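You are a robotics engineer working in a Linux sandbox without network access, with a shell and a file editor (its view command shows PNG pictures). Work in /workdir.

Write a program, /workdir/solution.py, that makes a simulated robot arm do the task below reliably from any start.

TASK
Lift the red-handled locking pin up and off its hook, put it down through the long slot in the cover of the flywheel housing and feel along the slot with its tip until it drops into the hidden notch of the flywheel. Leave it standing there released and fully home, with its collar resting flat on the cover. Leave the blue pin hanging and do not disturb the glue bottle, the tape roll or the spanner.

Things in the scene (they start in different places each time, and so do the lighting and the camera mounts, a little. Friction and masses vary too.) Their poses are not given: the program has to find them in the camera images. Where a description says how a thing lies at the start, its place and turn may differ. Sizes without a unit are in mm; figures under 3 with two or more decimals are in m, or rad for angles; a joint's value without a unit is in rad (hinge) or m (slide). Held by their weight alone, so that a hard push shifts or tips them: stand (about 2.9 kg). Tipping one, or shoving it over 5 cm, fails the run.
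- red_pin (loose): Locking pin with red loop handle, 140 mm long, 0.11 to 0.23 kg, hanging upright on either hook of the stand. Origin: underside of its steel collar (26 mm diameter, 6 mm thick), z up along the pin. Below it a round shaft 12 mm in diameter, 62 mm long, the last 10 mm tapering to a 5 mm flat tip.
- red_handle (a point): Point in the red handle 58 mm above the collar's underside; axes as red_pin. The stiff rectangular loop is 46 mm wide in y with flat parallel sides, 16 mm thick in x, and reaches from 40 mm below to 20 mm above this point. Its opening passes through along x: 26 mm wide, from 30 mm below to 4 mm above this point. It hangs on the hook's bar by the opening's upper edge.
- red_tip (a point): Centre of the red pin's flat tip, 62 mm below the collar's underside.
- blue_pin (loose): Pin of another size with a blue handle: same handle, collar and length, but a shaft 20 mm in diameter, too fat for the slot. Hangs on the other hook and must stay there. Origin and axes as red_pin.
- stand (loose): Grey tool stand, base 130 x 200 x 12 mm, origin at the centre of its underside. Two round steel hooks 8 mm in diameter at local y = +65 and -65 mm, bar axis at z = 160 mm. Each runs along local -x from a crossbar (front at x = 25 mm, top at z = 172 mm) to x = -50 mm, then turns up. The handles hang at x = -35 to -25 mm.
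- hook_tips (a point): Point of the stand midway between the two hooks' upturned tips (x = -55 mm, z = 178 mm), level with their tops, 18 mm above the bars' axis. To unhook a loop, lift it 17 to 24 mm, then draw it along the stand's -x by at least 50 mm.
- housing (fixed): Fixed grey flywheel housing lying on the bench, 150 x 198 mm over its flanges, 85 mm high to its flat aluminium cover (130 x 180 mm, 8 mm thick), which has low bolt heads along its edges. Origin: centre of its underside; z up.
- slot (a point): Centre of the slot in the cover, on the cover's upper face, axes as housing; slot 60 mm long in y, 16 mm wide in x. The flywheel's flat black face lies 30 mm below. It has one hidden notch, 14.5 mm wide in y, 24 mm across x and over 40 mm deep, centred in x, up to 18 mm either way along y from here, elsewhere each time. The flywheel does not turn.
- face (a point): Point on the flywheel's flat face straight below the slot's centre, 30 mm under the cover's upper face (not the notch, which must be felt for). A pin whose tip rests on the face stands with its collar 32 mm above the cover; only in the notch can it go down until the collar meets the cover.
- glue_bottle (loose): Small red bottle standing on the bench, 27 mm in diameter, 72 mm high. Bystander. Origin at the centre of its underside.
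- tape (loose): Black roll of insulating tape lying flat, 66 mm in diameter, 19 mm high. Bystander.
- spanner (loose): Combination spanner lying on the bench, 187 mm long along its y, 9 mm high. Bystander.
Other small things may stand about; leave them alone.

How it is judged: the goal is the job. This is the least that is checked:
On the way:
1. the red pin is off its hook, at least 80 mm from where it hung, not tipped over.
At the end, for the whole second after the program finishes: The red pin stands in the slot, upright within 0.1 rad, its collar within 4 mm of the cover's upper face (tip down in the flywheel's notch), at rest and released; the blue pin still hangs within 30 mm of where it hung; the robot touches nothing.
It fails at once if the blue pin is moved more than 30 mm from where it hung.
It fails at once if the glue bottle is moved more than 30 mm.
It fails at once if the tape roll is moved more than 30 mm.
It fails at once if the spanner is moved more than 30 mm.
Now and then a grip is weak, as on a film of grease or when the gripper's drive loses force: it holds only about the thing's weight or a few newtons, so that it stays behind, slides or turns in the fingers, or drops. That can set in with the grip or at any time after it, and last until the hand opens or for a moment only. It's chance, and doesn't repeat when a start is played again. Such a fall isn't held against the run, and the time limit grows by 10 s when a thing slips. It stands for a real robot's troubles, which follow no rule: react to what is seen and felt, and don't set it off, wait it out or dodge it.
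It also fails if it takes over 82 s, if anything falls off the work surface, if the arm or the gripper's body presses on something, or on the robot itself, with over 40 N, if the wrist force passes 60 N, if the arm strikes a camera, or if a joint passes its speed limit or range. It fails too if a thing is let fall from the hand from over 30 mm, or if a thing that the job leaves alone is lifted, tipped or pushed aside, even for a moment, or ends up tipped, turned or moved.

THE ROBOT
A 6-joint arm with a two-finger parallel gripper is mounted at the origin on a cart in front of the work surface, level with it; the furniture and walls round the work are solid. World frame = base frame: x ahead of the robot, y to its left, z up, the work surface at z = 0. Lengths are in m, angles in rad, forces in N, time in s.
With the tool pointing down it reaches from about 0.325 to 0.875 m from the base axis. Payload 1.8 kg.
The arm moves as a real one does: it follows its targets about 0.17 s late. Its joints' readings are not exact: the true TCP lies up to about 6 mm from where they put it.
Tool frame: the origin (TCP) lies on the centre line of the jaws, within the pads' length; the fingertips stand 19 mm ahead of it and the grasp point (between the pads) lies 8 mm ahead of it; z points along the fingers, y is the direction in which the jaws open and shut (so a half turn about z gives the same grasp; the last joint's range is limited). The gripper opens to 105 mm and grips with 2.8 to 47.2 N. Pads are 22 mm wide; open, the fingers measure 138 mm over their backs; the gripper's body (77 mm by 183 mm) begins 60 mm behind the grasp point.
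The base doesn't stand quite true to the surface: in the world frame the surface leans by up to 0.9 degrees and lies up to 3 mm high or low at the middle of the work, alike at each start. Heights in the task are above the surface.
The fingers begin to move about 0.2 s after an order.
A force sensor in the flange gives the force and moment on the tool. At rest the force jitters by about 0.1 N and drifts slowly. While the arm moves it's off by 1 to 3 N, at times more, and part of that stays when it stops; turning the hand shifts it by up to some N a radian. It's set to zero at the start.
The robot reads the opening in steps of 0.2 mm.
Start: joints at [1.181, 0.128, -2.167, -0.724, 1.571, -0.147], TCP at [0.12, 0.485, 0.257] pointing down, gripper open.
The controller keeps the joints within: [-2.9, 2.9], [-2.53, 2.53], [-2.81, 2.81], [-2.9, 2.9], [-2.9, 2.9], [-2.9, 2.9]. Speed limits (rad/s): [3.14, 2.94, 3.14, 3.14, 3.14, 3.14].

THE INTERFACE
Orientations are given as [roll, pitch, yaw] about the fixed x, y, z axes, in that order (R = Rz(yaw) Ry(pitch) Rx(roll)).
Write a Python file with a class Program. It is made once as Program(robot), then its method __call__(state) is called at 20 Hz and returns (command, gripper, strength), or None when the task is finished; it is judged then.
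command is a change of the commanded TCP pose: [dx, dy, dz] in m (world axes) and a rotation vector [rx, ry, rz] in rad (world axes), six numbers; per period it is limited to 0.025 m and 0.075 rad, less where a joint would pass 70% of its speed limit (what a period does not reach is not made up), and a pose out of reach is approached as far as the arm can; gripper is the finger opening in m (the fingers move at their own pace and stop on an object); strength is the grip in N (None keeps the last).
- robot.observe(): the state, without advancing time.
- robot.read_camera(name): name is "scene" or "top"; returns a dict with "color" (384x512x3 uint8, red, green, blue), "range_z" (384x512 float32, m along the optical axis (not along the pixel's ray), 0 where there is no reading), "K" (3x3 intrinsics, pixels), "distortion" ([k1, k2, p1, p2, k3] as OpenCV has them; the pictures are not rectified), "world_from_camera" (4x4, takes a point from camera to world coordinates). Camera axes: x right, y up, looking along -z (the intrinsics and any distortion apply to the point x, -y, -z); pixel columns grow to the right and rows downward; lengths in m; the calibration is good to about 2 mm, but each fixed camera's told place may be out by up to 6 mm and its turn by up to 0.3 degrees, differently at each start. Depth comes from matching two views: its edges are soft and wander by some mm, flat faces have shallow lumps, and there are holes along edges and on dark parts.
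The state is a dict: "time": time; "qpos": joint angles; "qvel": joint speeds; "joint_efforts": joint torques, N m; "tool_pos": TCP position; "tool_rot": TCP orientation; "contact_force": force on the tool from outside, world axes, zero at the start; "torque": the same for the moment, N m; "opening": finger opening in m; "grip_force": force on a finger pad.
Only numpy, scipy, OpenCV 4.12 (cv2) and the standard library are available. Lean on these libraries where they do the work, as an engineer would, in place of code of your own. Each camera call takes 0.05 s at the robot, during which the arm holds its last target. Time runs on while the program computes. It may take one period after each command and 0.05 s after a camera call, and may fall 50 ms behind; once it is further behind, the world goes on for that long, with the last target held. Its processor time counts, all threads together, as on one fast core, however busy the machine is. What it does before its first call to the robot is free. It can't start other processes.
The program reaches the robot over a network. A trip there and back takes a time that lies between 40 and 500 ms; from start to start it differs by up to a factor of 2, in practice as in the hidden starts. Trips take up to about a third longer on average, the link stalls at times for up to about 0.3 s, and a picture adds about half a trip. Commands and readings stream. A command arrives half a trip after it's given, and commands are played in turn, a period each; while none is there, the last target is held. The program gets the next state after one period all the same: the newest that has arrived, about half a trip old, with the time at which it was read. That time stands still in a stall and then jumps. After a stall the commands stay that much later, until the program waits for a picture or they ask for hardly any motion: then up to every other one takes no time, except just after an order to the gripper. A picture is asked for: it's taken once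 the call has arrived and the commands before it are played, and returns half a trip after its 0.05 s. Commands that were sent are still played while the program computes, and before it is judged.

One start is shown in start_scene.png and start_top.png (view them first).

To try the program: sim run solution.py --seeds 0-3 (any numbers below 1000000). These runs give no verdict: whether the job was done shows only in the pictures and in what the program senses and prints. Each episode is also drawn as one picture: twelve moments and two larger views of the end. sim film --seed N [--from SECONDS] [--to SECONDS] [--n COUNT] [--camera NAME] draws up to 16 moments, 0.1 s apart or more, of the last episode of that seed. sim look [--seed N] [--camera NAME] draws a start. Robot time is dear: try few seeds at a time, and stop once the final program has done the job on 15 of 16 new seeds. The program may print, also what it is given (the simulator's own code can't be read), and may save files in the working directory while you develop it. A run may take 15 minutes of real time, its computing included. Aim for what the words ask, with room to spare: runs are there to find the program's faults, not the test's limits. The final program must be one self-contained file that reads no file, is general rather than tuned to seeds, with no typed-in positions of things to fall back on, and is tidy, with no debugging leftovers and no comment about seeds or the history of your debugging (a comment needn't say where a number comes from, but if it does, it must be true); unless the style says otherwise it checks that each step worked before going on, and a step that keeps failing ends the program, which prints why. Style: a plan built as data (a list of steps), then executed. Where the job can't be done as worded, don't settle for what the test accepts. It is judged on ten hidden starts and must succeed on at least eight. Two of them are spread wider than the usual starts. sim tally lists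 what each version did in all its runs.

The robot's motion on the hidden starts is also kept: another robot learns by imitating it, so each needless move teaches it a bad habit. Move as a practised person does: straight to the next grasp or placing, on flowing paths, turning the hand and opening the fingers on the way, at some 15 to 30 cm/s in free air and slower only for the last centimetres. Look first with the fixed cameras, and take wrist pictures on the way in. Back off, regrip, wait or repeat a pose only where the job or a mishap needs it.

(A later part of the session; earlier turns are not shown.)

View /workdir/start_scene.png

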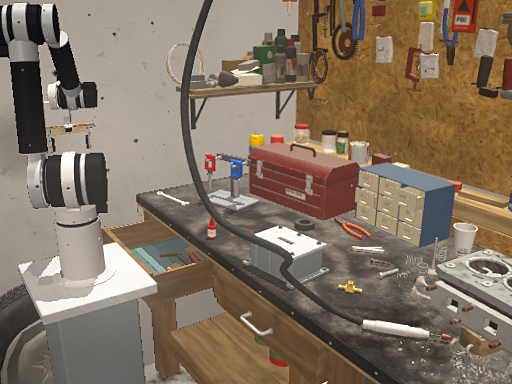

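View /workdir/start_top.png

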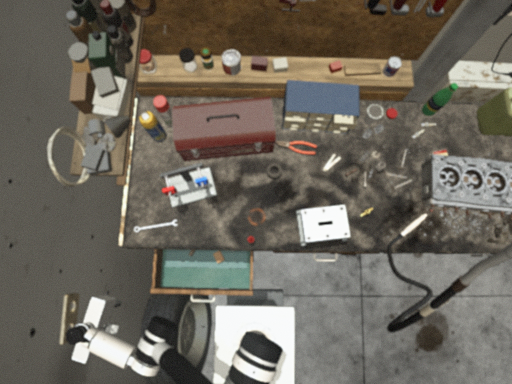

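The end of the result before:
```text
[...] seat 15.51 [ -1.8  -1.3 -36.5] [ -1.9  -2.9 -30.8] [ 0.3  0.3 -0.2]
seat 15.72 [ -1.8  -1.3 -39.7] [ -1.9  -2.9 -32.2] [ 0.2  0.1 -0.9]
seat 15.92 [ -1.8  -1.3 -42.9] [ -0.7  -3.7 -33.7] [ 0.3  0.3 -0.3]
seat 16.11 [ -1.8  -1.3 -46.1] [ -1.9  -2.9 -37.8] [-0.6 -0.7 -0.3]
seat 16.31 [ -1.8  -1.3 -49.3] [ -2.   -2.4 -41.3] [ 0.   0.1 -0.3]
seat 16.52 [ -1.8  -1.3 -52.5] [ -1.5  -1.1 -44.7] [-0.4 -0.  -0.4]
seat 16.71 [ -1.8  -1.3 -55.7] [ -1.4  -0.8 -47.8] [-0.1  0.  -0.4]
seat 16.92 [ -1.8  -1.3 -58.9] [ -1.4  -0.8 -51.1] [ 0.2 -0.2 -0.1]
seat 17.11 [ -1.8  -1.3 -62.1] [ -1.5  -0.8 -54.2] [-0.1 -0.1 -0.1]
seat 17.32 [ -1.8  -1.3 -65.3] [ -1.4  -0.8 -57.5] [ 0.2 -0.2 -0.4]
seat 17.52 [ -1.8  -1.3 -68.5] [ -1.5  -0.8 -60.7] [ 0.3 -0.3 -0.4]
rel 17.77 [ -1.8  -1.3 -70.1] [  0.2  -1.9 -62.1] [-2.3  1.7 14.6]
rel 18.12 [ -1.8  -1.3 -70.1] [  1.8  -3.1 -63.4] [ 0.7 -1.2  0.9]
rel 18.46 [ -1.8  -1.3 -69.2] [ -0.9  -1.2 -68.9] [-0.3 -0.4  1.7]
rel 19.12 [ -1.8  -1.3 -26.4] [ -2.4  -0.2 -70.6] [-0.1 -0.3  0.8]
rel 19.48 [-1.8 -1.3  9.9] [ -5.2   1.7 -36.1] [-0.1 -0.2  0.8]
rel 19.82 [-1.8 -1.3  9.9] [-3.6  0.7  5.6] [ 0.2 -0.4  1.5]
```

```bash
cd /workdir; cat > solution.py <<'E'
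"""Take the red locking pin off its hook and seat it in the flywheel's hidden notch.

The top camera finds the pin, the slot and the hand itself, so that the errors of
the camera's mount and of the joints cancel. The notch is found by touch. The scene
camera tells whether the pin has slid in the fingers.

The plans at the end of the file are lists of steps. A step is a generator of
commands that raises StepFailed when its check fails; its remedy is then run.
"""
from collections import Counter, deque, namedtuple

import cv2
import numpy as np
from numpy.linalg import norm
from scipy import ndimage, optimize, special
from scipy.spatial.transform import Rotation

# The things, m. Boxes are [low corner, high corner] about the handle point, in the pin's axes.
COVER_Z, COVER_HALF = 0.085, np.array([0.065, 0.090])
SLOT_HALF = np.array([0.008, 0.030])
FACE_DEPTH, HOME_DEPTH = 0.030, 0.062       # of the tip, below the cover
HOOK_SPACING = 0.130
HANG_Z = 0.160                              # height of a hanging pin's handle point
TIP_TO_HANDLE, HANDLE_WIDTH, HANDLE_TOP = 0.120, 0.046, 0.020
HANDLE_BARS = 1e-3 * np.array([[[-8, -23, 4], [8, 23, 20]], [[-8, -23, -40], [8, 23, -30]],
                               [[-8, -23, -30], [8, -13, 4]], [[-8, 13, -30], [8, 23, 4]]])
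HOOK_BARS = 1e-3 * np.array([[[-25, -4, -3], [55, 4, 3]], [[-28, -4, 0], [-20, 4, 17]]])

# The robot.
PERIOD = 0.05
FINGERS = 1e-3 * np.array([[[-11, 23, -29], [11, 39, 45]], [[-11, -39, -29], [11, -23, 45]]])
HAND_BACK_Z, HAND_BACK_HALF = 0.157, (0.0236, 0.093)    # the flat back of the gripper's body
POINT_DOWN = Rotation.from_euler("x", np.pi)
OUT_OF_VIEW = np.array([0.27, 0.29, 0.30])              # the arm hides none of the bench from here

# The way of working.
OPEN, SHUT, GRIP = 0.076, 0.030, 42.0
GRASP_DEPTH = 0.010                         # of the TCP, below the handle point
LIFT, DRAW = 0.0205, 0.066
HOVER, CROSSING = 0.028, 0.065              # of the tip, above the cover
SWEEP_START, SWEEP_END = 0.016, 0.019       # along the slot, from its centre
NOTCH_LEAD = 0.0045                         # from where the tip loses the face to the notch's centre
FAST, NEAR, PROBE, SLIDE, CREEP = 0.28, 0.10, 0.020, 0.011, 0.007       # m/s
ACCEL, TURN_RATE = 0.7, 1.2
TOUCH, PRELOAD = 2.2, 0.002                 # N that count as contact; m pressed on beyond it

UP = np.array([0.0, 0.0, 1.0])


class StepFailed(Exception):
    """A step's check did not pass."""


# ---------------------------------------------------------------- geometry

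def turned(yaw, pitch=0.0, roll=0.0):
    """An upright frame turned by these angles, with its axes as columns."""
    return Rotation.from_euler("ZYX", [yaw, pitch, roll]).as_matrix()


def wrap_half(angle):
    return (angle + np.pi / 2) % np.pi - np.pi / 2


def flowing_path(points, speeds, radii, least_time):
    """One position per period along a polyline with rounded corners and a speed for each leg."""
    curve, limit = [points[0]], [0.0]

    def add(piece, speed):
        curve.extend(piece)
        limit.extend([speed] * len(piece))

    def line(end, speed):
        add(np.linspace(curve[-1], end, int(norm(end - curve[-1]) / 0.001) + 3)[1:], speed)

    for i, radius in enumerate(radii, 1):
        back, ahead = curve[-1] - points[i], points[i + 1] - points[i]
        first = points[i] + back * min(0.98, radius / (norm(back) + 1e-9))
        last = points[i] + ahead * min(0.6, radius / (norm(ahead) + 1e-9))
        line(first, speeds[i - 1])
        t = np.linspace(0, 1, 41)[1:, None]
        add((1 - t) ** 2 * first + 2 * t * (1 - t) * points[i] + t ** 2 * last, max(speeds[i - 1:i + 1]))
    line(points[-1], speeds[-1])
    curve, v = np.array(curve), np.array(limit)
    ds = norm(np.diff(curve, axis=0), axis=1) + 1e-9
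    bend = norm(np.diff(np.diff(curve, axis=0) / ds[:, None], axis=0), axis=1) + 1e-9
    v[1:-1] = np.minimum(v[1:-1], np.sqrt(ACCEL * (ds[1:] + ds[:-1]) / 2 / bend))
    v[-1] = 0.0
    for i in range(len(ds)):
        v[i + 1] = min(v[i + 1], (v[i] ** 2 + 2 * ACCEL * ds[i]) ** 0.5)
    for i in reversed(range(len(ds))):
        v[i] = min(v[i], (v[i + 1] ** 2 + 2 * ACCEL * ds[i]) ** 0.5)
    t = np.r_[0, np.cumsum(2 * ds / (v[1:] + v[:-1]))]
    ticks = np.linspace(0, t[-1], int(np.ceil(max(t[-1], least_time) / PERIOD)) + 1)[1:]
    return np.stack([np.interp(ticks, t, c) for c in curve.T], 1)


# ---------------------------------------------------------------- seeing

def blobs(mask, least):
    n, labels, stats, _ = cv2.connectedComponentsWithStats(mask.astype(np.uint8))
    return [labels == i for i in range(1, n) if stats[i, cv2.CC_STAT_AREA] >= least]


class View:
    """One picture with its point cloud. It takes rays and bench plane from the camera's first view."""

    def __init__(self, frame, first=None):
        self.rgb = frame["color"].astype(np.float32)
        self.K = np.asarray(frame["K"], float)
        self.dist = np.asarray(frame["distortion"], float)
        pose = np.asarray(frame["world_from_camera"], float)
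        self.R, self.eye = pose[:3, :3] * [1, -1, -1], pose[:3, 3]
        self.depth = np.where(frame["range_z"] > 0, frame["range_z"], np.nan)
        self.rays = first.rays if first else self.ray(np.stack(np.indices(self.depth.shape)[::-1], -1))
        self.points = self.eye + self.rays * self.depth[..., None]
        self.plane = first.plane if first else self.fit_bench()

    def fit_bench(self):
        level = (self.points[..., 0] > 0.4) & (np.abs(self.points[..., 2]) < 0.025)
        bench = self.points[self.in_reach() & level][::3]
        A, keep = np.c_[bench[:, :2], np.ones(len(bench))], slice(None)
        for _ in range(5):
            plane = np.linalg.lstsq(A[keep], bench[keep, 2], rcond=None)[0]
            miss = bench[:, 2] - A @ plane
            keep = np.abs(miss) < 2.2 * miss[keep].std()
        return plane

    def in_reach(self):
        x, y = self.points[..., 0], self.points[..., 1]
        return (x > 0.25) & (x * x + y * y < 0.9 ** 2)

    def bench_z(self, p):
        return p[..., 0] * self.plane[0] + p[..., 1] * self.plane[1] + self.plane[2]

    def heights(self):
        return self.points[..., 2] - self.bench_z(self.points)

    def ray(self, pixels):
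        pixels = np.asarray(pixels, float)
        n = cv2.undistortPoints(pixels.reshape(-1, 1, 2), self.K, self.dist).reshape(-1, 2)
        return (np.c_[n, np.ones(len(n))] @ self.R.T).reshape(*pixels.shape[:-1], 3)

    def project(self, p):
        local = (p.reshape(-1, 3) - self.eye) @ self.R
        pixels = cv2.projectPoints(local, np.zeros(3), np.zeros(3), self.K, self.dist)[0]
        return pixels.reshape(*p.shape[:-1], 2)

    def at_height(self, rays, height):
        """Where rays meet the plane that lies height above the bench."""
        normal = np.array([-self.plane[0], -self.plane[1], 1.0])
        reach = (height + self.plane[2] - self.eye @ normal) / (rays @ normal)
        return self.eye + rays * reach[..., None]

    def tint(self, channel, purity=1.0):
        """How far one colour channel stands above purity times the other two."""
        others = np.maximum(self.rgb[..., channel - 1], self.rgb[..., channel - 2])
        return np.maximum(self.rgb[..., channel] - purity * others, 0)

    def red(self):
        return self.tint(0) > np.maximum(30, 0.36 * self.rgb[..., 0])

    def blue(self):
        return self.tint(2) > np.maximum(30, 0.15 * self.rgb[..., 2])


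def find_slot(view):
    """Centre and yaw of the slot, in the top view."""
    level = view.in_reach() & (np.abs(view.heights() - COVER_Z) < 0.014)
    level = ndimage.binary_opening(ndimage.binary_fill_holes(level), iterations=2)
    found = []
    for blob in blobs(level, 500):
        flat = view.at_height(view.rays[blob], COVER_Z)[:, :2]
        centre, size, degrees = cv2.minAreaRect(flat.astype(np.float32))
        yaw = np.radians(degrees) + (np.pi / 2 if size[0] > size[1] else 0)
        found.append((np.abs(np.sort(size) - 2 * COVER_HALF).max(), centre, wrap_half(yaw), blob))
    if not found or min(f[0] for f in found) > 0.03:
        raise StepFailed("the housing's cover is not in view")
    _, centre, yaw, blob = min(found, key=lambda f: f[0])
    near = ndimage.binary_dilation(blob, iterations=3)
    flat, grey = view.at_height(view.rays[near], COVER_Z)[:, :2], view.rgb[near].mean(-1)

    def local(pose):
        return (flat - pose[:2]) @ turned(pose[2])[:2, :2]

    def fit_rectangle(start, half, use):
        """The x, y, yaw and edge blur of a rectangle that differs in brightness from its surroundings."""
        def misfit(pose):
            q = local(pose)[use]
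            inside = (special.ndtr((half - q) / pose[3]) - special.ndtr((-half - q) / pose[3])).prod(1)
            A = np.c_[inside, np.ones(len(q))]
            return A @ np.linalg.lstsq(A, grey[use], rcond=None)[0] - grey[use]
        return optimize.least_squares(misfit, start, x_scale=[1e-3, 1e-3, 1e-2, 1e-3],
                                      loss="soft_l1", f_scale=15, max_nfev=20).x

    cover = fit_rectangle([*centre, yaw, 0.003], COVER_HALF, slice(None))
    slot = fit_rectangle(cover, SLOT_HALF, (np.abs(local(cover)) < SLOT_HALF + 0.018).all(1))
    if norm(slot[:2] - cover[:2]) > 0.008:
        raise StepFailed("no slot shows in the middle of the cover")
    return np.array([*slot[:2], view.bench_z(slot) + COVER_Z]), (slot[2] + cover[2]) / 2


def draw_handle(view, point, frame, occluders, corner, size):
    """How much of each pixel in a square window shows the handle's sides, and how much its ends."""
    fine = (np.arange(3 * size) - 1) / 3
    rays = view.ray(np.stack(np.meshgrid(corner[0] + fine, corner[1] + fine), -1)) @ frame
    eye = (view.eye - point) @ frame
    nearest, face = np.full(rays.shape[:2], np.inf), np.full(rays.shape[:2], -1)
    for i, box in enumerate([*HANDLE_BARS, *occluders]):
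        a, b = (box[0] - eye) / rays, (box[1] - eye) / rays
        enter = np.minimum(a, b)
        hit = enter.max(-1) < np.minimum(np.maximum(a, b).min(-1), nearest)
        nearest[hit] = enter[hit].max(-1)
        face[hit] = enter[hit].argmax(-1) // 2 if i < len(HANDLE_BARS) else -1
    return cv2.resize(np.float32(face[..., None] == np.arange(2)), (size, size), interpolation=cv2.INTER_AREA)


def fit_handle(view, redness, point, frame, occluders, size):
    """The ray to the red handle's point, expected near point; None if too little of the handle shows."""
    corner = np.round(view.project(point - 0.01 * frame[:, 2])).astype(int) - size // 2
    corner = np.clip(corner, 0, np.array(redness.shape[::-1]) - size)
    window = np.s_[corner[1]:corner[1] + size, corner[0]:corner[0] + size]
    in_front = view.depth[window] < (point - view.eye) @ view.R[:, 2] - 0.09
    clear = ~ndimage.binary_dilation(in_front, iterations=3)
    faces = draw_handle(view, point, frame, occluders, corner, size)
    if faces[clear].sum() < 0.4 * faces.sum():
        return None
    seen = redness[window][clear]
    spectrum = np.fft.fft2(faces.astype(float), axes=(0, 1))
    overlap = np.fft.ifft2(np.fft.fft2(redness[window] * clear) * spectrum.sum(-1).conj()).real
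    rough = np.array(ndimage.maximum_position(np.fft.fftshift(overlap)))[::-1] - size // 2

    def misfit(p):
        moved = ndimage.fourier_gaussian(ndimage.fourier_shift(spectrum, (p[1], p[0], 0)), (p[2], p[2], 0))
        A = np.c_[np.fft.ifft2(moved, axes=(0, 1)).real[clear], np.ones(len(seen))]
        return A @ optimize.nnls(A, seen)[0] - seen

    fit = optimize.least_squares(misfit, [*(rough + 0.1), 0.6], max_nfev=10)
    if fit.fun.std() >= 0.65 * seen.std():
        return None
    return view.ray(view.project(point) + fit.x[:2])


def handle_from_above(view, rough, height, frame, occluders=()):
    """The red handle's point in the top view, given its height above the bench."""
    point = np.array([*rough[:2], view.bench_z(rough) + height])
    ray = fit_handle(view, view.tint(0), point, frame, occluders, 26)
    return point if ray is None else view.at_height(ray, height)


def handle_rise(view, point, frame, occluders):
    """How far above point the scene view shows the red handle's point; None if it is hidden."""
    ray = fit_handle(view, view.tint(0, purity=2.0), point, frame, occluders, 48)
    if ray is None:
        return None
    return view.eye[2] + ray[2] * norm((point - view.eye)[:2]) / norm(ray[:2]) - point[2]


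def find_hanging_pins(view):
    """Handle points of the red and the blue pin and the stand's yaw, in the top view, or None."""
    heights, redness = view.heights(), view.tint(0)
    level = view.in_reach() & (np.abs(heights - HANG_Z) < 0.045)

    def handles(colour):
        patches = [b & level for b in blobs(colour & ndimage.binary_dilation(level, iterations=2), 15)]
        return [(np.median(view.points[b], axis=0), redness[b].mean()) for b in patches if 8 <= b.sum() < 300]

    blues = handles(view.blue())
    pairs = [(strength, red, blue) for red, strength in handles(view.red()) for blue, _ in blues
             if abs(norm((red - blue)[:2]) - HOOK_SPACING) < 0.022]
    if not pairs:
        return None
    _, red, blue = max(pairs, key=lambda pair: pair[0])
    yaw = wrap_half(np.arctan2(*(red - blue)[1::-1]) - np.pi / 2)
    q = (view.points - (red + blue) / 2) @ turned(yaw)
    crossbar = (np.abs(q[..., 0] - 0.065) < 0.025) & (np.abs(q[..., 1]) < 0.085) & (np.abs(heights - 0.172) < 0.015)
    if crossbar.sum() > 40:
        line = cv2.fitLine(np.float32(view.points[crossbar][:, :2] * 1000), cv2.DIST_HUBER, 8, 0.01, 0.001).ravel()
        yaw += np.clip(wrap_half(np.arctan2(line[1], line[0]) - np.pi / 2 - yaw), -0.15, 0.15)
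    return handle_from_above(view, red, HANG_Z, turned(yaw), HOOK_BARS), blue, yaw


def hand_offset(view, tcp, frame):
    """Where the top view shows the hand, less where the joints put it."""
    centre = tcp + HAND_BACK_Z * frame[:, 2]
    x, y, z = ((view.points[np.abs(view.points[..., 2] - centre[2]) < 0.02] - centre) @ frame).T
    on_back = (np.abs(x) < 0.014) & (np.abs(np.abs(y) - 0.062) < 0.016)
    if on_back.sum() < 15:
        raise StepFailed("the top camera does not see the hand")
    dz = np.median(z[on_back])
    grey = cv2.cvtColor(view.rgb, cv2.COLOR_RGB2GRAY)
    shifts = np.arange(-0.018, 0.018, 0.0002)

    def fall(axis, side, along):
        """Outward fall of brightness over one edge of the hand's back, for each shift."""
        q = np.full((len(shifts), len(along), 3), dz)
        q[..., axis], q[..., 1 - axis] = side * HAND_BACK_HALF[axis] + shifts[:, None], along
        u, v = np.moveaxis(view.project(centre + q @ frame.T), -1, 0)
        profile = ndimage.map_coordinates(grey, [v, u], order=1).mean(1)
        return np.maximum(-side * ndimage.gaussian_filter1d(profile, 7, order=1), 0.01)

    wings = np.r_[np.linspace(-0.078, -0.058, 8), np.linspace(0.058, 0.078, 8)]
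    dx = shifts[np.argmax(fall(0, -1, wings) * fall(0, 1, wings))]
    middle = dx + np.linspace(-0.014, 0.014, 10)
    dy = shifts[np.argmax(fall(1, -1, middle) * fall(1, 1, middle))]
    return frame @ [dx, dy, dz]


# ---------------------------------------------------------------- moving

class Arm:
    """The commanded pose, the recent readings, and motions as generators of commands."""

    def __init__(self, state):
        self.readings = deque([state], maxlen=8)
        self.fresh = True
        self.target = self.tcp.copy()
        self.angles = Rotation.from_matrix(self.frame).as_euler("ZYX")
        self.opening = state["opening"]
        self.zero = np.zeros(3)

    def update(self, state):
        self.fresh = state["time"] > self.state["time"]
        if self.fresh:
            self.readings.append(state)

    @property
    def state(self):
        return self.readings[-1]

    @property
    def tcp(self):
        return np.asarray(self.state["tool_pos"], float)

    @property
    def frame(self):
        """The hand's axes as columns, z from the fingers to the wrist."""
        return (Rotation.from_euler("xyz", self.state["tool_rot"]) * POINT_DOWN).as_matrix()

    def force(self, count=1):
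        return np.mean([s["contact_force"] for s in list(self.readings)[-count:]], axis=0) - self.zero

    def tare(self, count):
        self.zero = self.zero + self.force(count)

    def holds_handle(self):
        return abs(self.state["opening"] - HANDLE_WIDTH) < 0.006

    def command(self, target, angles=None):
        angles = self.angles if angles is None else angles
        turn = Rotation.from_matrix(turned(*angles) @ turned(*self.angles).T).as_rotvec()
        change = np.r_[target - self.target, turn]
        self.target, self.angles = np.array(target), np.array(angles)
        return change, self.opening, GRIP

    def advance(self, velocity):
        """One period of a motion led by touch: it holds while no new reading arrives."""
        return self.command(self.target + self.fresh * PERIOD * velocity)

    def wait(self, done, seconds):
        for _ in range(round(seconds / PERIOD)):
            if done():
                return True
            yield self.command(self.target)
        return done()

    def arrive(self, within=0.003):
        yield from self.wait(lambda: norm(self.tcp - self.target) < within, 1.5)
        if norm(self.tcp - self.target) > within + 0.005:
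            raise StepFailed("the hand did not get to its target")

    def open(self):
        self.opening = OPEN
        if not (yield from self.wait(lambda: self.state["opening"] > HANDLE_WIDTH + 0.006, 2.0)):
            raise StepFailed("the fingers did not open")

    def move(self, points, speeds, radii=(), angles=None, turning=(0.0, 0.7), watch=None):
        """Flow through points, turning to angles over the share of the time given by turning."""
        start = self.angles
        turn = np.zeros(3) if angles is None else np.asarray(angles) - start
        share = turning[1] - turning[0]
        path = flowing_path([self.target, *points], speeds, radii, 1.5 * norm(turn) / TURN_RATE / share)
        for i, target in enumerate(path, 1):
            if watch:
                watch()
            u = np.clip((i / len(path) - turning[0]) / share, 0, 1)
            yield self.command(target, start + turn * u * u * (3 - 2 * u))


# ---------------------------------------------------------------- the job

class Job:
    """What is known of the scene, and the steps. Places are as the top camera sees them."""

    def __init__(self, robot, arm):
        self.robot, self.arm = robot, arm
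        self.first_view = {}
        self.offset = np.zeros(3)       # from the joints' idea of the hand's place to the top camera's
        self.scene_bias = None          # how much too high the scene camera shows the handle
        self.slot = self.slot_yaw = self.slot_axes = None
        self.blue = None
        self.pin = self.pin_axes = None             # handle point and axes of the pin at rest
        self.grasp = self.grasp_angles = None       # the hand's pose for taking it
        self.held = self.held_axes = None           # handle point and axes in the hand's frame
        self.work_angles = None                     # the hand's angles at the slot
        self.entries = deque()                      # places in the slot's frame at which to try the tip

    def look(self, camera):
        view = View(self.robot.read_camera(camera), self.first_view.get(camera))
        self.first_view.setdefault(camera, view)
        self.arm.update(self.robot.observe())
        return view

    def sight_hand(self, view):
        self.offset = hand_offset(view, self.arm.tcp, self.arm.frame)

    def seen_rise(self, point, axes, occluders):
        """How far above point the scene camera shows the handle point; None if it is hidden."""
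        view = self.look("scene")
        point = point + UP * (view.bench_z(point) - self.first_view["top"].bench_z(point) + (self.scene_bias or 0))
        return handle_rise(view, point, axes, occluders)

    def seen_slide(self):
        """How far the pin has slid up in the fingers; None if it is hidden."""
        frame = self.arm.frame
        return self.seen_rise(self.arm.tcp + self.offset + frame @ self.held, frame @ self.held_axes, FINGERS)

    def held_tip(self):
        return self.held - TIP_TO_HANDLE * self.held_axes[:, 2]

    def tcp_for(self, across, along, depth):
        """The TCP position that puts the tip at this place in the slot."""
        tip = self.slot + self.slot_axes @ [across, along, -depth]
        return tip - self.offset - turned(*self.work_angles) @ self.held_tip()

    def tip_at(self, tcp):
        """The tip's place across and along the slot, and its depth, for a TCP position."""
        return (tcp - self.tcp_for(0, 0, 0)) @ self.slot_axes * [1, 1, -1]

    def check_held(self):
        if self.arm.state["opening"] < HANDLE_WIDTH - 0.006:
            raise StepFailed("the pin left the fingers")

    def plan_grasp(self, point, angles):
        """Take the pin by its handle, from its upper end."""
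        self.pin, self.pin_axes = point, turned(*angles)
        self.grasp, self.grasp_angles = point - GRASP_DEPTH * self.pin_axes[:, 2], angles
        self.work_angles = (self.slot_yaw, 0.0, 0.0)

    def survey(self):
        yield self.arm.command(self.arm.target)
        view = self.look("top")
        self.slot, self.slot_yaw = find_slot(view)
        self.slot_axes = turned(self.slot_yaw)
        pins = find_hanging_pins(view)
        if pins is None:
            raise StepFailed("no red and blue handles hang side by side")
        red, self.blue, yaw = pins
        self.plan_grasp(red, (yaw, 0.0, 0.0))
        self.sight_hand(view)
        rise = self.seen_rise(self.pin, self.pin_axes, HOOK_BARS)
        if rise is not None and abs(rise) < 0.007:
            self.scene_bias = rise

    def reach(self):
        arm = self.arm
        grasp = self.grasp - self.offset
        above = grasp + 0.085 * turned(*self.grasp_angles)[:, 2]
        arm.opening = OPEN
        yield from arm.move([above, grasp], [FAST, NEAR], [0.04], self.grasp_angles)
        yield from arm.arrive()

    def grip(self):
        arm = self.arm
        arm.opening = SHUT
        yield arm.command(arm.target)
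        self.sight_hand(self.look("top"))
        arm.tare(4)
        self.held = (self.pin - self.offset - arm.tcp) @ arm.frame * [1, 0, 1]    # the jaws centre it in y
        self.held_axes = turned(*self.grasp_angles).T @ self.pin_axes
        self.entries = deque((across, SWEEP_START) for across in (0, 0.006, -0.006, 0.012, -0.012))
        if not (yield from arm.wait(lambda: arm.holds_handle() and arm.state["grip_force"] > 0.6 * GRIP, 1.5)):
            raise StepFailed("the fingers have no firm hold of the handle")

    def lift(self):
        arm = self.arm
        yield from arm.move([arm.target + LIFT * UP], [NEAR])
        yield from arm.arrive(0.002)
        slide = None if self.scene_bias is None else self.seen_slide()
        if slide is None:
            came = yield from arm.wait(lambda: arm.force(4)[2] < -0.6, 0.4)
        else:
            came = abs(slide) < 0.004
        if not (came and arm.holds_handle() and arm.state["grip_force"] > 0.5 * GRIP):
            raise StepFailed("the pin did not come up firmly with the hand")

    def carry(self):
        """Draw the loop off the hook and swing round the stand's front corner to above the slot."""
        arm = self.arm
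        start, (back, side, _) = arm.target, self.pin_axes.T
        high, hover = (self.tcp_for(*self.entries[0], -height) for height in (CROSSING, HOVER))
        free = start - DRAW * back
        middle = (self.pin + self.blue) / 2 - self.offset
        side = side * np.sign((high - middle) @ side)
        risen = np.array([*(free + 0.02 * side)[:2], high[2]])
        corner = risen + side * (0.145 - (risen - middle) @ side)
        detour = [corner] if (high - corner) @ back > 0 and (high - corner) @ side > 0.01 else []
        arm.tare(3)

        def watch():
            self.check_held()
            if norm(arm.tcp - start) < 0.045 and arm.force(2) @ back > 4.0:
                raise StepFailed("the loop caught on the hook")

        yield from arm.move([start - 0.025 * back, free, risen, *detour, high, hover],
                            [0.045, NEAR, 0.2, *[FAST] * len(detour), FAST, NEAR],
                            [0.002, 0.016, 0.04, *[0.05] * len(detour), 0.04],
                            self.work_angles, (0.45, 0.9), watch)
        yield from arm.arrive()
        self.check_held()

    def aim(self):
        yield self.arm.command(self.arm.target)
        self.sight_hand(self.look("top"))

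    def press_down(self, level):
        """Lower the tip until it bears on something, slowly at depth level and at home. Returns its depth."""
        arm = self.arm
        while arm.force()[2] < TOUCH + 0.5 * norm(arm.force()[:2]) and arm.force()[2] < 8.0:
            self.check_held()
            depth = self.tip_at(arm.target)[2]
            if depth > HOME_DEPTH + 0.012:
                break
            expected = any(-0.001 < depth - stop < 0.006 for stop in (level, HOME_DEPTH))
            yield arm.advance(-UP * (CREEP if expected else PROBE))
        yield arm.command(np.array([*arm.target[:2], arm.tcp[2] - PRELOAD]))
        return self.tip_at(arm.tcp)[2]

    def true_depth(self):
        """The tip's depth, allowing for what the scene camera shows the pin to have slid."""
        slide = self.seen_slide()
        if slide is not None and abs(slide) > 0.003:
            self.held = self.held + slide * self.held_axes[:, 2]
        return self.tip_at(self.arm.tcp)[2]

    def enter(self):
        """Put the tip down through the slot. If it lands on the cover, the next try is to one side."""
        arm = self.arm
        entry = self.tcp_for(*self.entries[0], -0.005)
        self.entries.rotate(-1)
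        if arm.target[2] < entry[2]:
            yield from arm.move([np.array([*arm.target[:2], entry[2] + 0.005])], [NEAR])
            yield from arm.arrive()
        yield from arm.move([entry], [0.06], watch=self.check_held)
        arm.tare(8)
        depth = yield from self.press_down(FACE_DEPTH)
        if depth < FACE_DEPTH - 0.005 and self.true_depth() < FACE_DEPTH / 2:
            raise StepFailed("the tip landed on the cover")

    def slide(self, way):
        """Draw the tip along the flywheel's face. Returns what stopped it: "gap", "end" or "blocked"."""
        arm = self.arm
        along = way * self.slot_axes[:, 1]
        while True:
            self.check_held()
            force, lead = arm.force(), (arm.target - arm.tcp) @ along
            if force[2] < 0.8:
                stop = "gap"
            elif -force @ along > 7.0 + 0.5 * force[2] or lead > 0.02:
                stop = "blocked"
            elif way * self.tip_at(arm.tcp)[1] > SWEEP_END:
                stop = "end"
            else:
                yield arm.advance(SLIDE * along + 0.0004 * np.clip(force[2] - 7.0, -4, 10) * UP)
                continue
            yield arm.command(arm.target + along * ((NOTCH_LEAD if stop == "gap" else 0) - lead))
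            return stop

    def feel(self):
        """Feel along the slot until the tip drops into the notch, and push the pin home."""
        arm = self.arm
        way, ends, depth = -1, 0, self.tip_at(arm.tcp)[2]
        deadline = arm.state["time"] + 25.0
        while ends < 3 and arm.state["time"] < deadline:
            if depth > FACE_DEPTH + 0.006 and abs(depth - HOME_DEPTH) > 0.003:
                depth = self.true_depth()
            if depth > HOME_DEPTH - 0.005:
                return
            stop = yield from self.slide(way)
            if stop == "gap":
                depth = yield from self.press_down(depth - 0.002)
            else:
                way, ends, depth = -way, ends + 1, self.true_depth()
        raise StepFailed("the tip found no notch")

    def release(self):
        arm = self.arm
        yield arm.command(np.array([*arm.target[:2], arm.tcp[2] - 0.001]))
        yield from arm.open()
        yield from arm.move([arm.target + 0.075 * arm.frame[:, 2]], [0.18])
        yield from arm.arrive(0.015)

    def verify(self):
        yield self.arm.command(self.arm.target)
        along = np.clip(self.tip_at(self.arm.tcp)[1], -SWEEP_END, SWEEP_END)
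        home = self.slot + self.slot_axes @ [0, along, TIP_TO_HANDLE - HOME_DEPTH]
        rise = self.seen_rise(home, turned(self.work_angles[0]), ())
        if rise is None:
            print("The pin was felt to go home; the scene camera cannot see it.")
        elif abs(rise) > 0.008:
            raise StepFailed("the pin does not stand at its home height")
        else:
            print(f"The pin is home: its handle shows {1000 * rise:+.1f} mm from the seated height.")

    def let_go(self):
        """Open the fingers round the pin, for a new grip where it was first taken."""
        arm = self.arm
        grasp = self.grasp - self.offset
        while arm.target[2] > grasp[2] + 0.001 and arm.force()[2] < TOUCH:
            yield arm.advance(-PROBE * UP)
        yield from arm.open()
        yield from arm.move([grasp], [NEAR])
        yield from arm.arrive()


# ---------------------------------------------------------------- the plan

Step = namedtuple("Step", "action tries remedy")     # remedy: the plan that follows a failure; None repeats the step

SEAT = [
    Step(Job.enter, 6, None),
    Step(Job.feel, 2, "seat"),
    Step(Job.release, 2, None),
    Step(Job.verify, 1, None),
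]
UNHOOK = [
    Step(Job.grip, 3, "regrip"),
    Step(Job.lift, 3, "regrip"),
    Step(Job.carry, 1, None),
    Step(Job.aim, 2, None),
]
PLANS = {
    "job": [Step(Job.survey, 3, None), Step(Job.reach, 2, None), *UNHOOK, *SEAT],
    "regrip": [Step(Job.let_go, 2, None), *UNHOOK, *SEAT],
    "seat": SEAT,
}


def execute(job, plan):
    steps, failures = deque(plan), Counter()
    while steps:
        step = steps.popleft()
        try:
            yield from step.action(job)
        except StepFailed as why:
            name = step.action.__name__
            failures[name] += 1
            if failures[name] >= step.tries:
                print(f"Giving up at step '{name}': {why}.")
                return
            print(f"Step '{name}' failed: {why}.")
            steps = deque(PLANS[step.remedy] if step.remedy else [step, *steps])


class Program:
    def __init__(self, robot):
        self.robot = robot
        self.arm = self.commands = None

    def __call__(self, state):
        if self.arm is None:
            self.arm = Arm(state)
            self.commands = execute(Job(self.robot, self.arm), PLANS["job"])
        self.arm.update(state)
        return next(self.commands, None)
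E
cat > wrap.txt <<'E'

import pickle,time
np.set_printoptions(precision=1,suppress=True)
_P=Program;G={'tag':'','job':None}
def _tagged(f):
    def g(job):
        G['tag']=f.__name__;G['job']=job;G['t0']=job.arm.state['time'];G.setdefault('seq',[]).append('%s@%.1f'%(f.__name__,G['t0']))
        return (yield from f(job))
    g.__name__=f.__name__;return g
for k in PLANS: PLANS[k]=[s._replace(action=_tagged(s.action)) for s in PLANS[k]]
def _note(x): G.setdefault('seq',[]).append(x)
_sr=Job.seen_rise
def sr(s,*a): r=_sr(s,*a);_note('(rise %s)'%(None if r is None else round(r*1e3,1)));return r
Job.seen_rise=sr
_sh=Job.sight_hand
def sh(s,*a): _sh(s,*a);_note('(off %s)'%(s.offset*1e3))
Job.sight_hand=sh
_pd=Job.press_down
def pd(s,*a): r=yield from _pd(s,*a);_note('(touch %s)'%(s.tip_at(s.arm.tcp)*1e3));return r
Job.press_down=pd
_sl=Job.slide
def sl(s,*a): r=yield from _sl(s,*a);_note('(%s %s)'%(r,s.tip_at(s.arm.tcp)*1e3));return r
Job.slide=sl
class _Rob:
    def __init__(s,r,o): s.r=r;s.o=o
    def observe(s): return s.r.observe()
    def read_camera(s,c): f=s.r.read_camera(c);s.o.pics.append((G['tag'],c,f,s.r.observe()));return f
def fault(o,st): return o
class Program(_P):
    def __init__(s,r): G['seq']=[];s.log=[];s.pics=[];super().__init__(_Rob(r,s))
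    def __call__(s,st):
        o=super().__call__(st);j=G['job']
        ok=j.held is not None
        s.log.append((G['tag'],s.arm.target.copy(),st,(j.tip_at(s.arm.target),j.tip_at(s.arm.tcp),s.arm.force()@j.slot_axes) if ok else None))
        if o is None or st['time']>80:
            n=time.time_ns();print(' '.join(G['seq']))
            print('log',n,'slot',j.slot*1e3,'%.2f'%j.slot_yaw,'pin',j.pin*1e3,'%.2f'%j.grasp_angles[0],'held',j.held*1e3,'maxF',np.max([np.zeros(3)]+[abs(l[3][2]) for l in s.log if l[0] in('feel','release')],0),'mingrip %.1f'%min([99]+[l[2]['grip_force'] for l in s.log if l[0] in('carry','enter','feel')]))
            pickle.dump((s.log,s.pics),open(f'/workdir/data/g{n}.pkl','wb'));return None
        return fault(o,st)
E
cat solution.py wrap.txt > dev.py; sim run dev.py --seeds 1-6
```

```text
seed 1: ran (19.87 s, 0.17 s of it while the program computed)
  peaks (forces smoothed over 0.04 s; joint_speed as a share of its limit): {'wrist_N': 9.56, 'joint_speed': 0.18}
  printed:
    The pin is home: its handle shows +2.0 mm from the seated height.
    survey@0.0 (off [-2.2  5.1 -0.4]) (rise -1.4) reach@0.7 grip@3.8 (off [-2.2  5.2 -0.6]) lift@4.4 (rise 1.2) carry@5.4 aim@8.9 (off [-3.6  5.1 -2.7]) enter@9.2 (touch [ 0.7 15.7 30.5]) feel@12.2 (gap [-0.4  2.1 31.8]) (touch [ 0.7 -1.4 62.2]) release@16.7 verify@18.1 (rise 2.0)
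    log 1799217107275329612 slot [569.  -58.7  80.3] 0.36 pin [583.7 324.  153.8] 0.30 held [-0.4 -0.   9.1] maxF [ 1.8  2.3 11.3] mingrip 42.0
seed 2: ran (13.88 s, 0.16 s of it while the program computed)
  peaks (forces smoothed over 0.04 s; joint_speed as a share of its limit): {'wrist_N': 4.76, 'joint_speed': 0.2}
  printed:
    Step 'lift' failed: the pin did not come up firmly with the hand.
    Step 'lift' failed: the pin did not come up firmly with the hand.
    Giving up at step 'lift': the pin did not come up firmly with the hand.
    survey@0.0 (off [ 6.2 -0.7  6.3]) (rise -3.0) reach@0.7 grip@4.3 (off [ 4.4 -0.6  7.2]) lift@4.9 (rise 6.9) let_go@5.9 grip@7.6 (off [4.2 0.  8.9]) lift@8.2 (rise 6.5) let_go@9.1 grip@10.8 (off [ 3.6 -1.   7.6]) lift@11.4 (rise 4.1)
    log 1799217103605853034 slot [ 549.2 -161.6   90.9] -0.33 pin [590.5  64.3 164.9] 0.00 held [ 0.5 -0.  10. ] maxF [0. 0. 0.] mingrip 99.0
seed 3: ran (13.57 s, 0.26 s of it while the program computed)
  peaks (forces smoothed over 0.04 s; joint_speed as a share of its limit): {'wrist_N': 2.5, 'joint_speed': 0.2}
  printed:
    Step 'lift' failed: the pin did not come up firmly with the hand.
    Step 'lift' failed: the pin did not come up firmly with the hand.
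    Giving up at step 'lift': the pin did not come up firmly with the hand.
    survey@0.0 (off [ 1.3 -5.5  2.2]) (rise -4.4) reach@0.7 grip@4.1 (off [ 0.4 -5.9  3.1]) lift@4.7 (rise 6.0) let_go@5.7 grip@7.3 (off [ 0.4 -6.1  4.4]) lift@7.9 (rise 7.0) let_go@8.9 grip@10.5 (off [ 0.4 -5.9  2.4]) lift@11.1 (rise 5.5)
    log 1799217102520073125 slot [ 565.5 -210.2   88.8] 0.05 pin [478.2 167.2 159.4] -0.13 held [-0.7 -0.  10.2] maxF [0. 0. 0.] mingrip 99.0
seed 4: ran (20.25 s, 0.1 s of it while the program computed)
  peaks (forces smoothed over 0.04 s; joint_speed as a share of its limit): {'wrist_N': 18.33, 'joint_speed': 0.22}
  printed:
    The pin is home: its handle shows +2.8 mm from the seated height.
    survey@0.0 (off [-0.8  1.8 -3.3]) (rise None) reach@0.5 grip@3.4 (off [-1.8  0.4 -4.3]) lift@4.2 carry@4.9 aim@9.0 (off [-5.4 -0.4 -4.6]) enter@9.2 (touch [ 0.7 16.7 30.5]) feel@12.2 (gap [-0.8 -0.2 31.3]) (touch [ 0.6 -2.5 62.2]) release@17.2 verify@18.6 (rise 2.8)
    log 1799217107526807413 slot [ 581.1 -115.4   78. ] -0.34 pin [488.2 276.2 150.4] 0.03 held [0.4 0.  9. ] maxF [ 7.4  5.9 19.1] mingrip 41.9
seed 5: ran (19.14 s, 0.12 s of it while the program computed)
  peaks (forces smoothed over 0.04 s; joint_speed as a share of its limit): {'wrist_N': 17.0, 'joint_speed': 0.21}
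  printed:
    The pin is home: its handle shows -1.3 mm from the seated height.
    survey@0.0 (off [ 2.3  0.9 -5.3]) (rise None) reach@0.5 grip@3.5 (off [ 2.1 -0.6 -6. ]) lift@4.0 carry@4.7 aim@8.4 (off [-0.9 -1.5 -4.9]) enter@8.6 (touch [ 0.7 16.5 29.2]) feel@11.4 (gap [-1.9  0.9 31.7]) (touch [ 0.7 -2.2 60.9]) release@16.2 verify@17.5 (rise -1.3)
    log 1799217126909675981 slot [ 487.2 -137.1   76.9] -0.18 pin [501.5 262.5 148.9] 0.07 held [-0.3  0.   8.9] maxF [ 7.9  3.  16.3] mingrip 42.0
seed 6: ran (12.46 s, 0.07 s of it while the program computed)
  peaks (forces smoothed over 0.04 s; joint_speed as a share of its limit): {'wrist_N': 2.87, 'joint_speed': 0.18}
  printed:
    Step 'lift' failed: the pin did not come up firmly with the hand.
    Step 'lift' failed: the pin did not come up firmly with the hand.
    Giving up at step 'lift': the pin did not come up firmly with the hand.
    survey@0.0 (off [-0.7 -1.9 -1.6]) (rise -2.9) reach@0.5 grip@3.7 (off [ 1.5 -2.1 -0.2]) lift@4.2 (rise 7.0) let_go@5.1 grip@6.8 (off [ 0.5 -1.6  0.9]) lift@7.4 (rise 6.5) let_go@8.2 grip@9.8 (off [ 0.7 -2.4  0.4]) lift@10.3 (rise 9.7)
    log 1799217127058273185 slot [ 495.8 -152.3   82.8] -0.10 pin [556.4 267.5 154.3] 0.06 held [ 0.6 -0.   9.3] maxF [0. 0. 0.] mingrip 99.0
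seed 1 drawn, picture: /workdir/pics/film_17_1.png
seed 2 drawn, picture: /workdir/pics/film_17_2.png
seed 3 drawn, picture: /workdir/pics/film_17_3.png
seed 4 drawn, picture: /workdir/pics/film_17_4.png
seed 5 drawn, picture: /workdir/pics/film_17_5.png
seed 6 drawn, picture: /workdir/pics/film_17_6.png
6 run
```

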